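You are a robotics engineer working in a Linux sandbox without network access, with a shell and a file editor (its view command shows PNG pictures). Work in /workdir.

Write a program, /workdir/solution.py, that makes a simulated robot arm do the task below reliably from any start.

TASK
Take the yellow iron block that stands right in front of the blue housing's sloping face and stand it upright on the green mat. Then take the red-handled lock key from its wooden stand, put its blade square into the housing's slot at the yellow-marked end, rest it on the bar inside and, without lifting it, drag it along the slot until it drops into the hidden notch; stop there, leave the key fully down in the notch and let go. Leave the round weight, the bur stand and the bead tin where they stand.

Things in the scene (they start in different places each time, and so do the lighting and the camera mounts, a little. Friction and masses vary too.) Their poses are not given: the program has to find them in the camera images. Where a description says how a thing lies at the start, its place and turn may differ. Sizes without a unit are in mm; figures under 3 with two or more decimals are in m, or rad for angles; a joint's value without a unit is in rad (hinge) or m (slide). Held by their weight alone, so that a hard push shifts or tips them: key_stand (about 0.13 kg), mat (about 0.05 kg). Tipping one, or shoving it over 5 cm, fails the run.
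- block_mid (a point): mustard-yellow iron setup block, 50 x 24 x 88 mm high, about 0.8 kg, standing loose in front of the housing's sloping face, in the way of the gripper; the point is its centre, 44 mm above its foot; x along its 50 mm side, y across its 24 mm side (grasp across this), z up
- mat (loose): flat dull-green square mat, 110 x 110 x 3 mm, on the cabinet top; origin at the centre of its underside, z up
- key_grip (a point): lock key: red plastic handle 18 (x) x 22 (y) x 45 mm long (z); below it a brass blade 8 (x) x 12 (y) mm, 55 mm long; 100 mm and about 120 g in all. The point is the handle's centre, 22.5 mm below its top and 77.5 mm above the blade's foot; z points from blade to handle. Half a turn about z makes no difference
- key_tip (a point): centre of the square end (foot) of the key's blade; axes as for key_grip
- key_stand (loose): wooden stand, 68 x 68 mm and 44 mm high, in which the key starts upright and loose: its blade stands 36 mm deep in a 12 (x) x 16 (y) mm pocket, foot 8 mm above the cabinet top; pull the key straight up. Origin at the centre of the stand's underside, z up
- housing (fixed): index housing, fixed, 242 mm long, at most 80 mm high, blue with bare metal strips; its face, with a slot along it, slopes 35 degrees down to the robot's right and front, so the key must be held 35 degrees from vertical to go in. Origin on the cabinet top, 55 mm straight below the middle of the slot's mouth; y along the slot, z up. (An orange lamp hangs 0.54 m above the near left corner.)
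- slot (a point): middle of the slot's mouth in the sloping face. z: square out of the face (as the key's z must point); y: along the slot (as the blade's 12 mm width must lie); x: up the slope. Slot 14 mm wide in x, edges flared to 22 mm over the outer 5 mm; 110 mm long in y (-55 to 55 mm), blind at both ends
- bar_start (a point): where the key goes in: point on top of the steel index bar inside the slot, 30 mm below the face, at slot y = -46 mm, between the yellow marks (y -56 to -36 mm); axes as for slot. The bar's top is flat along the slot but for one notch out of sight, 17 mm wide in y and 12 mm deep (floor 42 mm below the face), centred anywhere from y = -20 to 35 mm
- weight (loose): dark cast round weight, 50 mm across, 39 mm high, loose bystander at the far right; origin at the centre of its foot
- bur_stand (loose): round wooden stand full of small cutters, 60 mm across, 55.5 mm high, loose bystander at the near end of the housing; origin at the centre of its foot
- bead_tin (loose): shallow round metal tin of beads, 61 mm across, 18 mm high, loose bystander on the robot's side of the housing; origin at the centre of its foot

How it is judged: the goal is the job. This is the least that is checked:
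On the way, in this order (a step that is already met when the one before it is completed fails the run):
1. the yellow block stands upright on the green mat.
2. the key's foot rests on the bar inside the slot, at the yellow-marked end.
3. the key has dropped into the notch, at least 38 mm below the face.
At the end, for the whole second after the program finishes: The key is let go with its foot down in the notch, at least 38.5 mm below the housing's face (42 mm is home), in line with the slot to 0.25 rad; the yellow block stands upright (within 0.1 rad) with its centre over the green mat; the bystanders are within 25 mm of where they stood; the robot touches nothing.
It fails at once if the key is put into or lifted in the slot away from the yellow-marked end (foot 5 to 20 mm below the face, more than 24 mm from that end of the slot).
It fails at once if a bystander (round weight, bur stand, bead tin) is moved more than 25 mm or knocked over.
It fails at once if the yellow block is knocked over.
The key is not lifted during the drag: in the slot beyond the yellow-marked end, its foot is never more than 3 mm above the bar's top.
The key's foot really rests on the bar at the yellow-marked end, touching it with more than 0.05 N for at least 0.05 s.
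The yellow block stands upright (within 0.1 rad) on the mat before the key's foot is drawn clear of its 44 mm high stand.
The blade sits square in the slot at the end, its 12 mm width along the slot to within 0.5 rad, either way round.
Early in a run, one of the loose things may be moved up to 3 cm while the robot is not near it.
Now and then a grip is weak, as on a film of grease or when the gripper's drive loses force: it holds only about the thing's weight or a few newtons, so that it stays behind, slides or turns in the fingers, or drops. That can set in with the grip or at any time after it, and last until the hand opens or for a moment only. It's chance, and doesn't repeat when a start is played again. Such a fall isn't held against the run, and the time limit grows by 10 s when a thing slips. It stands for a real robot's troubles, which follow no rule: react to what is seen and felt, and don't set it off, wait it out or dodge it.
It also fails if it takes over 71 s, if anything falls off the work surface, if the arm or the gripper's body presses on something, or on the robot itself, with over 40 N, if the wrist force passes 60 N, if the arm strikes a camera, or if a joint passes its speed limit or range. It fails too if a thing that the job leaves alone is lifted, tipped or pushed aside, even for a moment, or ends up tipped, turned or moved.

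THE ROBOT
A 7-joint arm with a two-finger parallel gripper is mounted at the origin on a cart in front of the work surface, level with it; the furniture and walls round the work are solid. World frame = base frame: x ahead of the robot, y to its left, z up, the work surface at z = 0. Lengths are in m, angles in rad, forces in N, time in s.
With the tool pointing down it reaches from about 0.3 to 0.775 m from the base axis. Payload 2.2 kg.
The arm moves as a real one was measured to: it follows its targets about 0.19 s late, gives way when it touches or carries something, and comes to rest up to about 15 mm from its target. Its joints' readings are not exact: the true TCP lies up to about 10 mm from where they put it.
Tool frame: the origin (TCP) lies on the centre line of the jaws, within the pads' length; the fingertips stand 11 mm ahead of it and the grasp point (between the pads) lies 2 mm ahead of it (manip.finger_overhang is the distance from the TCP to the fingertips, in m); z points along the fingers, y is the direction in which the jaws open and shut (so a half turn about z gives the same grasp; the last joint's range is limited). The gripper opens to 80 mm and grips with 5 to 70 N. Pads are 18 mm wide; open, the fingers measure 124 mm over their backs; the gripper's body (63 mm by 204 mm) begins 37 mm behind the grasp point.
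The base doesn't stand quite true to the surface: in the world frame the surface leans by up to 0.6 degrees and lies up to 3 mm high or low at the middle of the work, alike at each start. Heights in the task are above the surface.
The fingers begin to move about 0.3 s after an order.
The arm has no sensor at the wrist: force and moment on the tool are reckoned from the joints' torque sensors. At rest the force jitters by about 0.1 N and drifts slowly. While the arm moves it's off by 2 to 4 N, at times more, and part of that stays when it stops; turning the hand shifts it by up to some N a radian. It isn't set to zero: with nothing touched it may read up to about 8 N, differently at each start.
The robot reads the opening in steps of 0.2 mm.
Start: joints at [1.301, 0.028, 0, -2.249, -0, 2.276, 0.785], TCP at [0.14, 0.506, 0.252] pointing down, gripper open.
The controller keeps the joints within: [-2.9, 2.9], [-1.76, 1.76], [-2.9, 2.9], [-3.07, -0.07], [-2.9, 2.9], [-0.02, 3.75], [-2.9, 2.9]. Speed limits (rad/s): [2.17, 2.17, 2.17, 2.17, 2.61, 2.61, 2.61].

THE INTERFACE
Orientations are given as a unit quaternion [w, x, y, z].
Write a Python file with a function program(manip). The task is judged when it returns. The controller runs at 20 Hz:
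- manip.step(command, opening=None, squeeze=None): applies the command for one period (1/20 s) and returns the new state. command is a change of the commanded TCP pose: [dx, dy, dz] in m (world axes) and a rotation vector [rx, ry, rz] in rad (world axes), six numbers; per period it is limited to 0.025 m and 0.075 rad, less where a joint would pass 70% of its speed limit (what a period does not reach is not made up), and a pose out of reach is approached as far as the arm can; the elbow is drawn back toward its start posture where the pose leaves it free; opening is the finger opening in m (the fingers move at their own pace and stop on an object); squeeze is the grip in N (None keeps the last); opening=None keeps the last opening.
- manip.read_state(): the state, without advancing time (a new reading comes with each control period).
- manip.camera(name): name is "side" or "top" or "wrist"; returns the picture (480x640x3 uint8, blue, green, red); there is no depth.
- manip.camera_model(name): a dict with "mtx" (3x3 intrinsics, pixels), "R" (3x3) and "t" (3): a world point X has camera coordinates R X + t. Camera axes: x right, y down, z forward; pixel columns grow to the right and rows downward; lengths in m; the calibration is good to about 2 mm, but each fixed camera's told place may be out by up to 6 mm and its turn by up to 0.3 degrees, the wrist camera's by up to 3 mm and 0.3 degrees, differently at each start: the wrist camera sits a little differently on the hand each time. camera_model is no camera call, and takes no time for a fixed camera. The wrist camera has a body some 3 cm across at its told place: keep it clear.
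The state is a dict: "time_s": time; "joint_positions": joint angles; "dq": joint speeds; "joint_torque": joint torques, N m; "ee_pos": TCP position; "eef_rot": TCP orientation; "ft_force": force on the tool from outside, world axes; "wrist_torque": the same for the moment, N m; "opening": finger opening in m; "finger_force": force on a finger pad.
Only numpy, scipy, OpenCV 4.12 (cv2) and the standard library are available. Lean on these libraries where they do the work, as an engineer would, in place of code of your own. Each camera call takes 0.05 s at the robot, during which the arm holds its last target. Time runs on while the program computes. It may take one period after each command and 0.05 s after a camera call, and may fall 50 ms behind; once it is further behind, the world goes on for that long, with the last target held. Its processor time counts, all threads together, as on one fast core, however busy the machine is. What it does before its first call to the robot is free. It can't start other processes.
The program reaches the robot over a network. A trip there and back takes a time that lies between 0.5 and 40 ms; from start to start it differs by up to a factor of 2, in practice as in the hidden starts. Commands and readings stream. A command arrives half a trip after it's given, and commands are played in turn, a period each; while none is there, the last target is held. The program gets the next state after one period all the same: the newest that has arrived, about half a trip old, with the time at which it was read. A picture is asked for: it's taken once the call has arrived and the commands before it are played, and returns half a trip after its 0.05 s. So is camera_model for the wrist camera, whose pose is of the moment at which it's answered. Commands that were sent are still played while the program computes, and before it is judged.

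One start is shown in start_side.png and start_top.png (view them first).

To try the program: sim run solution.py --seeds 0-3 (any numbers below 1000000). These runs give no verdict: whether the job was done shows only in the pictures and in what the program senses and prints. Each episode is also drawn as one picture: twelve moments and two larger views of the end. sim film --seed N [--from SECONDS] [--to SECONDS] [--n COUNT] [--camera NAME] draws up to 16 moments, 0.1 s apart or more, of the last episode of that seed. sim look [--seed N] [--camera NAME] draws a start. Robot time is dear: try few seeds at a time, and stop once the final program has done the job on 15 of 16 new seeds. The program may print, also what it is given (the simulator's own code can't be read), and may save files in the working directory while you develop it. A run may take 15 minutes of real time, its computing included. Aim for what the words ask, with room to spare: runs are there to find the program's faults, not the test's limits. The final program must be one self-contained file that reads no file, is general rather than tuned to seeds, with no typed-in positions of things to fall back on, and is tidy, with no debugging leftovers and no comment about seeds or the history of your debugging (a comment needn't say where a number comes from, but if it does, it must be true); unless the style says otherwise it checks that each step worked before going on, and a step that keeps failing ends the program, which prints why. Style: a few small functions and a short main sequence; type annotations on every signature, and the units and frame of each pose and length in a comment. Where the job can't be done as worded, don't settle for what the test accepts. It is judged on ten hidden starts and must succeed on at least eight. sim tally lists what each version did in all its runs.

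View /workdir/start_side.png

View /workdir/start_top.png

```bash
cd /workdir; ls -la; sim --help; sim run --help; sim look --help; sim film --help; nproc; python3 -c "import numpy,scipy,cv2;print(numpy.__version__,scipy.__version__,cv2.__version__)"
```

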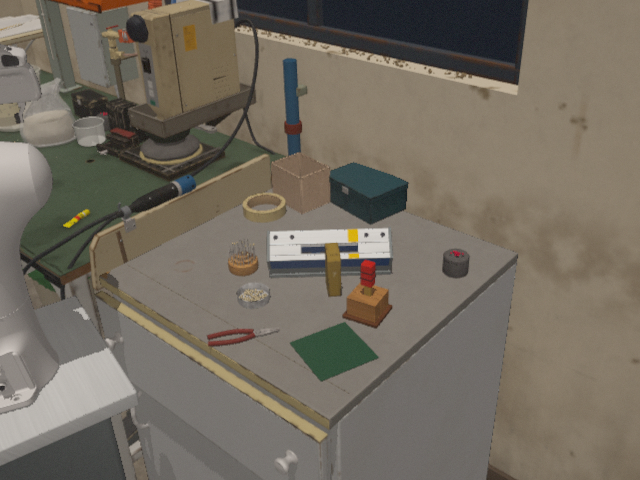

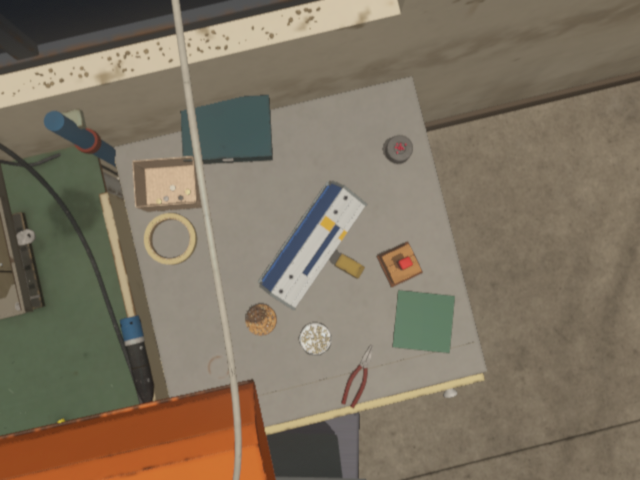

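```text
total 744
drwxr-xr-x  3 agent agent   4096 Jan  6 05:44 .
drwxr-xr-x 23 root  root    4096 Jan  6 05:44 ..
drwxr-xr-x  2 agent agent   4096 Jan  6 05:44 pics
-rw-r--r--  1 agent agent 448546 Jan  1  1970 start_side.png
-rw-r--r--  1 agent agent 295645 Jan  1  1970 start_top.png
usage: sim [-h] {run,look,film,tally} ...

positional arguments:
  {run,look,film,tally}

options:
  -h, --help            show this help message and exit
usage: sim run [-h] [--seeds SEEDS] [--film] program

positional arguments:
  program

options:
  -h, --help     show this help message and exit
  --seeds SEEDS
  --film
usage: sim look [-h] [--seed SEED] [--camera CAMERA]

options:
  -h, --help       show this help message and exit
  --seed SEED
  --camera CAMERA
usage: sim film [-h] [--seed SEED] [--from START] [--to STOP] [--n N]
                [--camera CAMERA]

options:
  -h, --help       show this help message and exit
  --seed SEED
  --from START
  --to STOP
  --n N
  --camera CAMERA
4
2.3.5 1.16.1 4.12.0
```

```bash
cd /workdir; mkdir -p d; cat > cap.py <<'E'
import numpy as np, cv2, pickle, os, time
def program(manip):
    s=manip.read_state()
    out={'s':s}
    for n in ['side','top','wrist']:
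        out[n]=manip.camera(n); out[n+'_m']=manip.camera_model(n)
    i=0
    while os.path.exists(f'/workdir/d/cap{i}.pkl'): i+=1
    pickle.dump(out,open(f'/workdir/d/cap{i}.pkl','wb'))
    np.set_printoptions(precision=4,suppress=True)
    print(i,s,[a for a in dir(manip) if not a.startswith('_')])
    for n in ['side','top','wrist']:
        m=out[n+'_m']; R=np.array(m['R']);print(n,m, -R.T@np.array(m['t']))
E
sim run cap.py --seeds 0-1; ls d pics
```

```text
seed 0: ran (1.47 s)
  peaks (forces smoothed over 0.04 s; joint_speed as a share of its limit): {'wrist_N': 0.04, 'joint_speed': 0.0}
  printed:
    0 {'time_s': 0.0, 'joint_positions': array([ 1.3009,  0.0305,  0.0001, -2.2492,  0.    ,  2.276 ,  0.7854]), 'dq': array([-0.0025, -0.0008, -0.0021,  0.0003,  0.0013,  0.0033,  0.0002]), 'joint_torque': array([  0.8185, -31.1426,   0.8917,  21.332 ,   0.712 ,   2.0261,
            -0.0698]), 'ee_pos': array([0.1398, 0.5056, 0.2505]), 'eef_rot': array([ 0.0011,  0.7958,  0.6056, -0.0015]), 'ft_force': array([ 1.9691,  1.8001, -2.8886]), 'wrist_torque': array([ 0.2373, -0.4649, -0.129 ]), 'finger_force': 0.0, 'opening': 0.0804} ['PlanningError', 'camera', 'camera_model', 'finger_overhang', 'read_state', 'step']
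    side {'mtx': array([[691.7445,   0.    , 327.7258],
           [  0.    , 691.7445, 236.1511],
           [  0.    ,   0.    ,   1.    ]]), 'R': array([[ 0.8158, -0.5779, -0.0235],
           [-0.3031, -0.3925, -0.8684],
           [ 0.4926,  0.7156, -0.4953]]), 't': array([-0.5205,  0.2222,  1.1108])} [-0.0552 -1.0084  0.7309]
    top {'mtx': array([[729.8963,   0.    , 327.4813],
           [  0.    , 729.8963, 235.0379],
           [  0.    ,   0.    ,   1.    ]]), 'R': array([[ 0.0027, -1.    , -0.0032],
           [-0.9986, -0.0025, -0.0535],
           [ 0.0535,  0.0034, -0.9986]]), 't': array([-0.0432,  0.6118,  1.3635])} [ 0.5381 -0.0462  1.3941]
    wrist {'mtx': array([[421.4357,   0.    , 318.4781],
           [  0.    , 421.4357, 243.7793],
           [  0.    ,   0.    ,   1.    ]]), 'R': array([[ 0.9639, -0.2664,  0.0006],
           [-0.2536, -0.917 ,  0.3078],
           [-0.0815, -0.2968, -0.9514]]), 't': array([0.0177, 0.4584, 0.4968])} [0.1397 0.5725 0.3316]
seed 1: ran (1.47 s)
  peaks (forces smoothed over 0.04 s; joint_speed as a share of its limit): {'wrist_N': 0.04, 'joint_speed': 0.0}
  printed:
    1 {'time_s': 0.0, 'joint_positions': array([ 1.3009,  0.0305,  0.0001, -2.2492,  0.    ,  2.276 ,  0.7854]), 'dq': array([-0.0022,  0.0001,  0.0027,  0.0025,  0.0017,  0.0013,  0.001 ]), 'joint_torque': array([  0.3639, -30.4196,   0.4326,  22.5216,   0.4217,   2.9244,
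            -0.0595]), 'ee_pos': array([0.1398, 0.5056, 0.2505]), 'eef_rot': array([ 0.0011,  0.7958,  0.6056, -0.0015]), 'ft_force': array([-0.2802, -3.1311, -0.783 ]), 'wrist_torque': array([-0.1365,  0.0328, -0.1134]), 'finger_force': 0.0, 'opening': 0.0804} ['PlanningError', 'camera', 'camera_model', 'finger_overhang', 'read_state', 'step']
    side {'mtx': array([[691.7445,   0.    , 327.7258],
           [  0.    , 691.7445, 236.1511],
           [  0.    ,   0.    ,   1.    ]]), 'R': array([[ 0.8225, -0.5687, -0.0115],
           [-0.3064, -0.4259, -0.8513],
           [ 0.4792,  0.7037, -0.5245]]), 't': array([-0.531 ,  0.2031,  1.1198])} [-0.0377 -1.0035  0.7541]
    top {'mtx': array([[729.8963,   0.    , 327.4813],
           [  0.    , 729.8963, 235.0379],
           [  0.    ,   0.    ,   1.    ]]), 'R': array([[-0.0193, -0.9998,  0.0013],
           [-0.9994,  0.0193, -0.0289],
           [ 0.0289, -0.0018, -0.9996]]), 't': array([-0.0483,  0.5789,  1.3733])} [ 0.5379 -0.0569  1.3896]
    wrist {'mtx': array([[421.4357,   0.    , 318.4781],
           [  0.    , 421.4357, 243.7793],
           [  0.    ,   0.    ,   1.    ]]), 'R': array([[ 0.9639, -0.2664,  0.0006],
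           [-0.2536, -0.917 ,  0.3078],
           [-0.0815, -0.2968, -0.9514]]), 't': array([0.0177, 0.4584, 0.4968])} [0.1397 0.5725 0.3316]
2 run
d:
cap0.pkl
cap1.pkl

pics:
```

```bash
cd /workdir; sim run cap.py --seeds 2-11 >/dev/null; ls d pics; cat > v.py <<'E'
import pickle,cv2,numpy as np
T=[];S=[]
for i in range(12):
    d=pickle.load(open(f'd/cap{i}.pkl','rb'))
    T.append(d['top'][60:440,120:520]); S.append(d['side'][150:420,140:540])
g=lambda L,n:np.vstack([np.hstack(L[k:k+n]) for k in range(0,len(L),n)])
cv2.imwrite('t.png',g(T,4));cv2.imwrite('s.png',g(S,4))
d=pickle.load(open(f'd/cap0.pkl','rb'))
cv2.imwrite('w.png',d['wrist'])
cv2.imwrite('z.png',np.hstack([cv2.resize(d['top'][160:380,240:480],None,fx=4,fy=4,interpolation=cv2.INTER_CUBIC),cv2.resize(d['side'][180:400,220:440],None,fx=4,fy=4,interpolation=cv2.INTER_CUBIC)]))
E
python3 v.py
```

View /workdir/t.png

View /workdir/s.png

View /workdir/z.png

View /workdir/w.png

```text
d:
cap0.pkl
cap1.pkl
cap10.pkl
cap11.pkl
cap2.pkl
cap3.pkl
cap4.pkl
cap5.pkl
cap6.pkl
cap7.pkl
cap8.pkl
cap9.pkl

pics:
```

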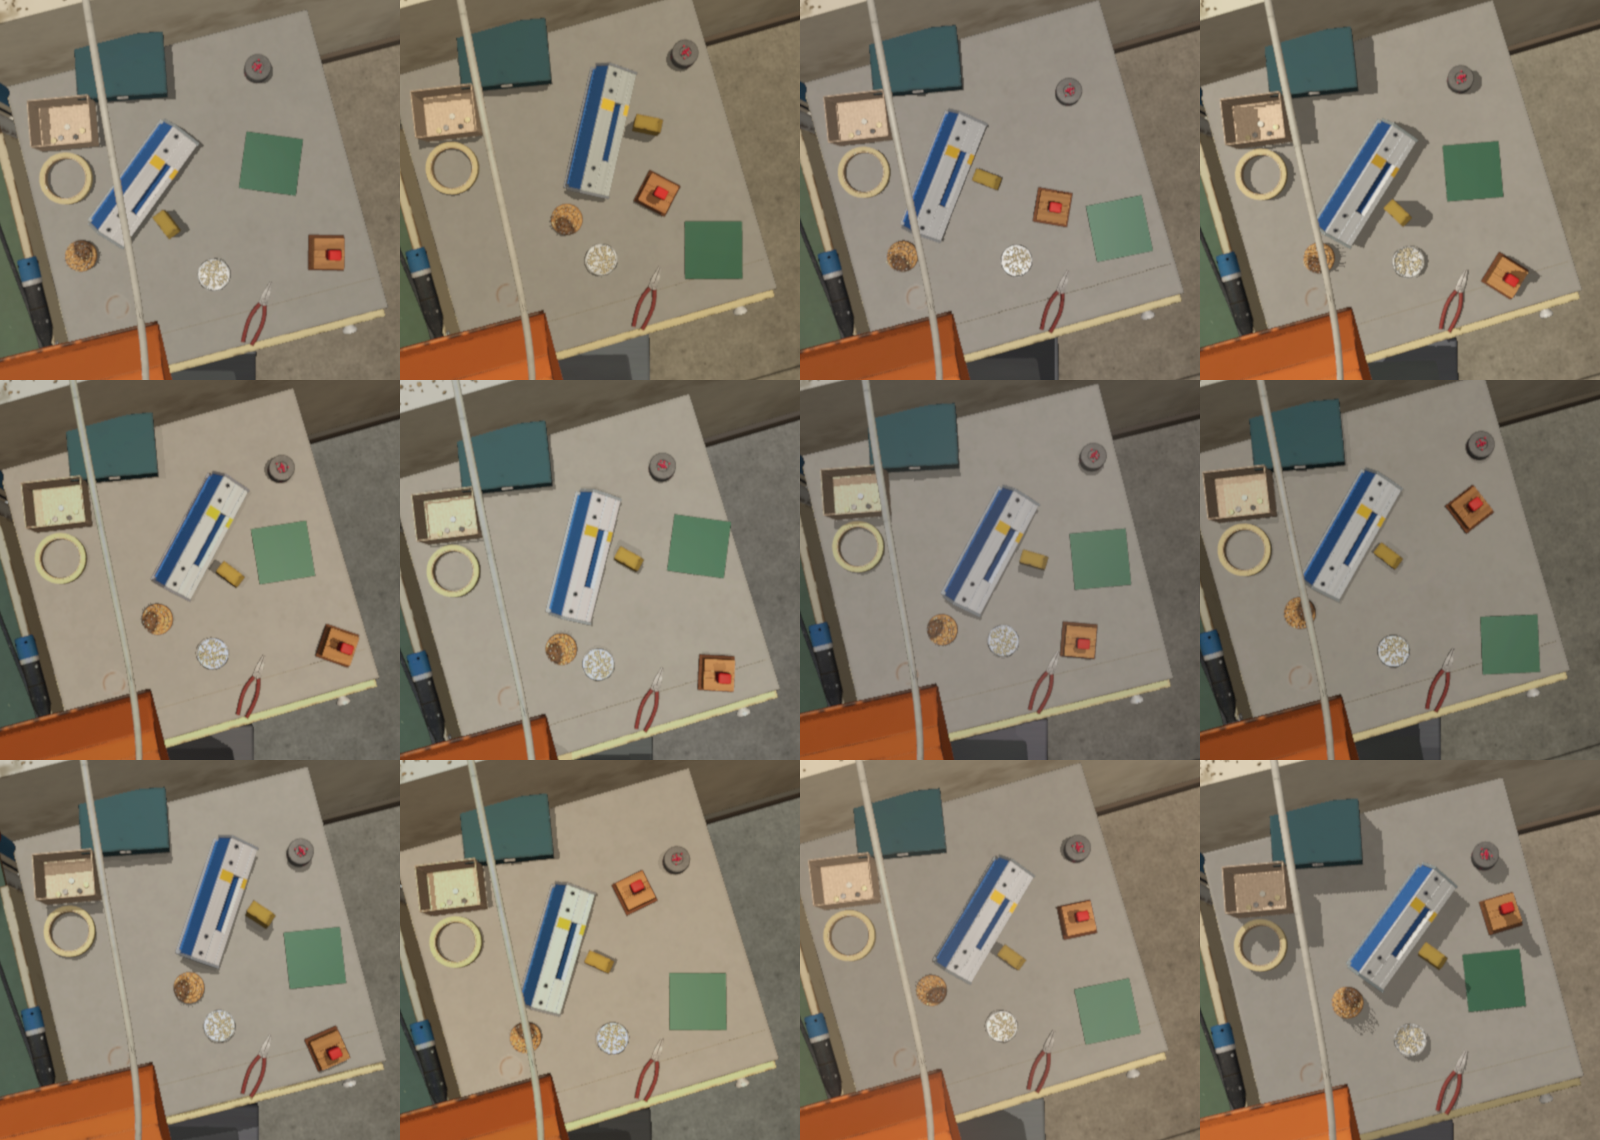

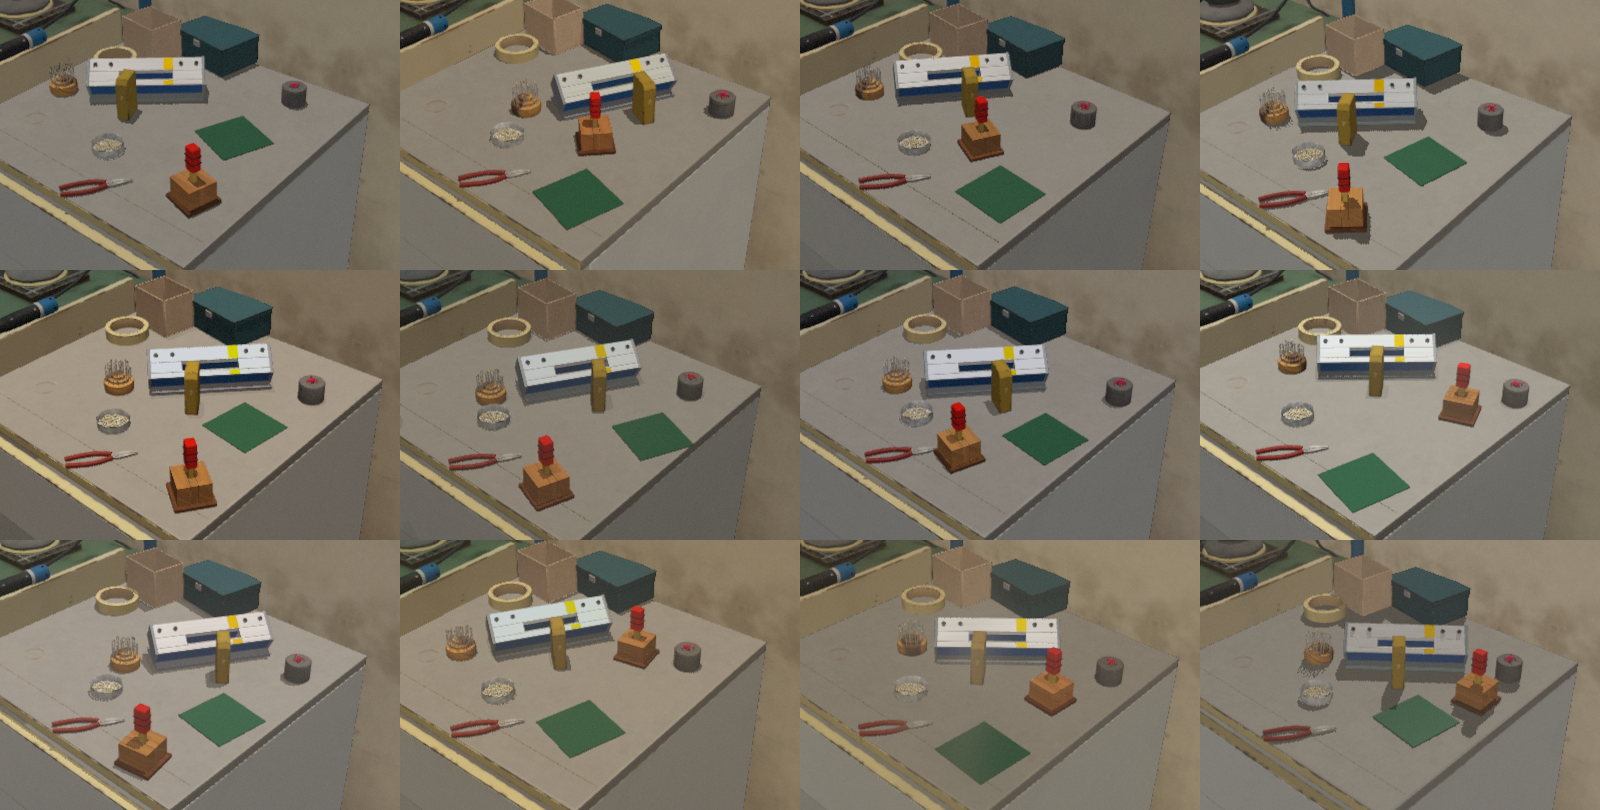

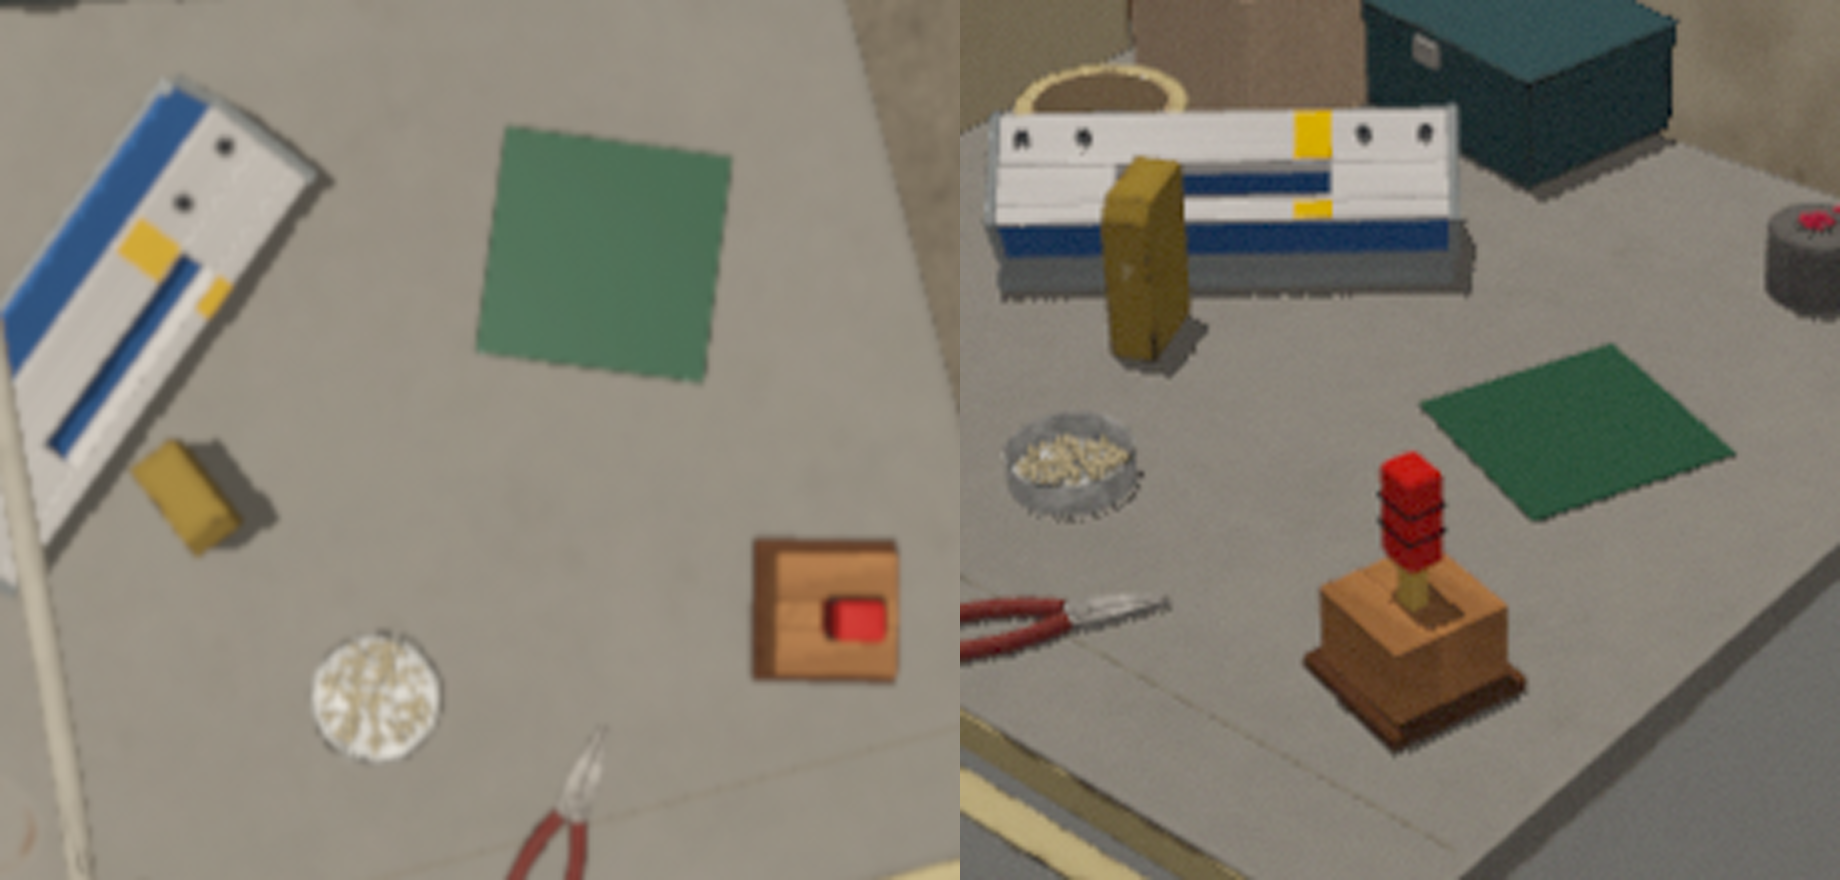

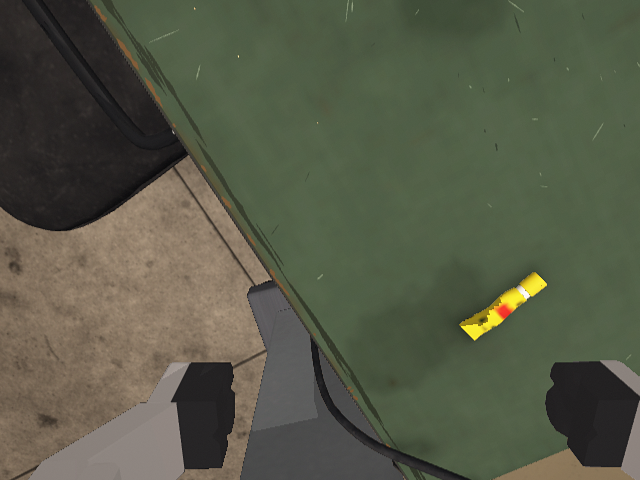

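```bash
cd /workdir; sim look --seed 0; sim look --seed 0 --camera foo; sim film --seed 0 --n 1; ls -R pics; cat > v.py <<'E'
import pickle,cv2,numpy as np
T=[];S=[]
for i in range(12):
    d=pickle.load(open(f'd/cap{i}.pkl','rb'))
    T.append(d['top'][340:480,0:400]); S.append(cv2.resize(d['side'][0:70,0:200],None,fx=2,fy=2))
g=lambda L,n:np.vstack([np.hstack(L[k:k+n]) for k in range(0,len(L),n)])
cv2.imwrite('t.png',np.vstack([g(T,4),g(S,4)]))
E
python3 v.py
```

View /workdir/t.png

```text
picture: /workdir/pics/look_1.png
picture: /workdir/pics/part_0_0.png
pics:
look_1.png
part_0_0.png
refused: cameras: side, top, wrist
```

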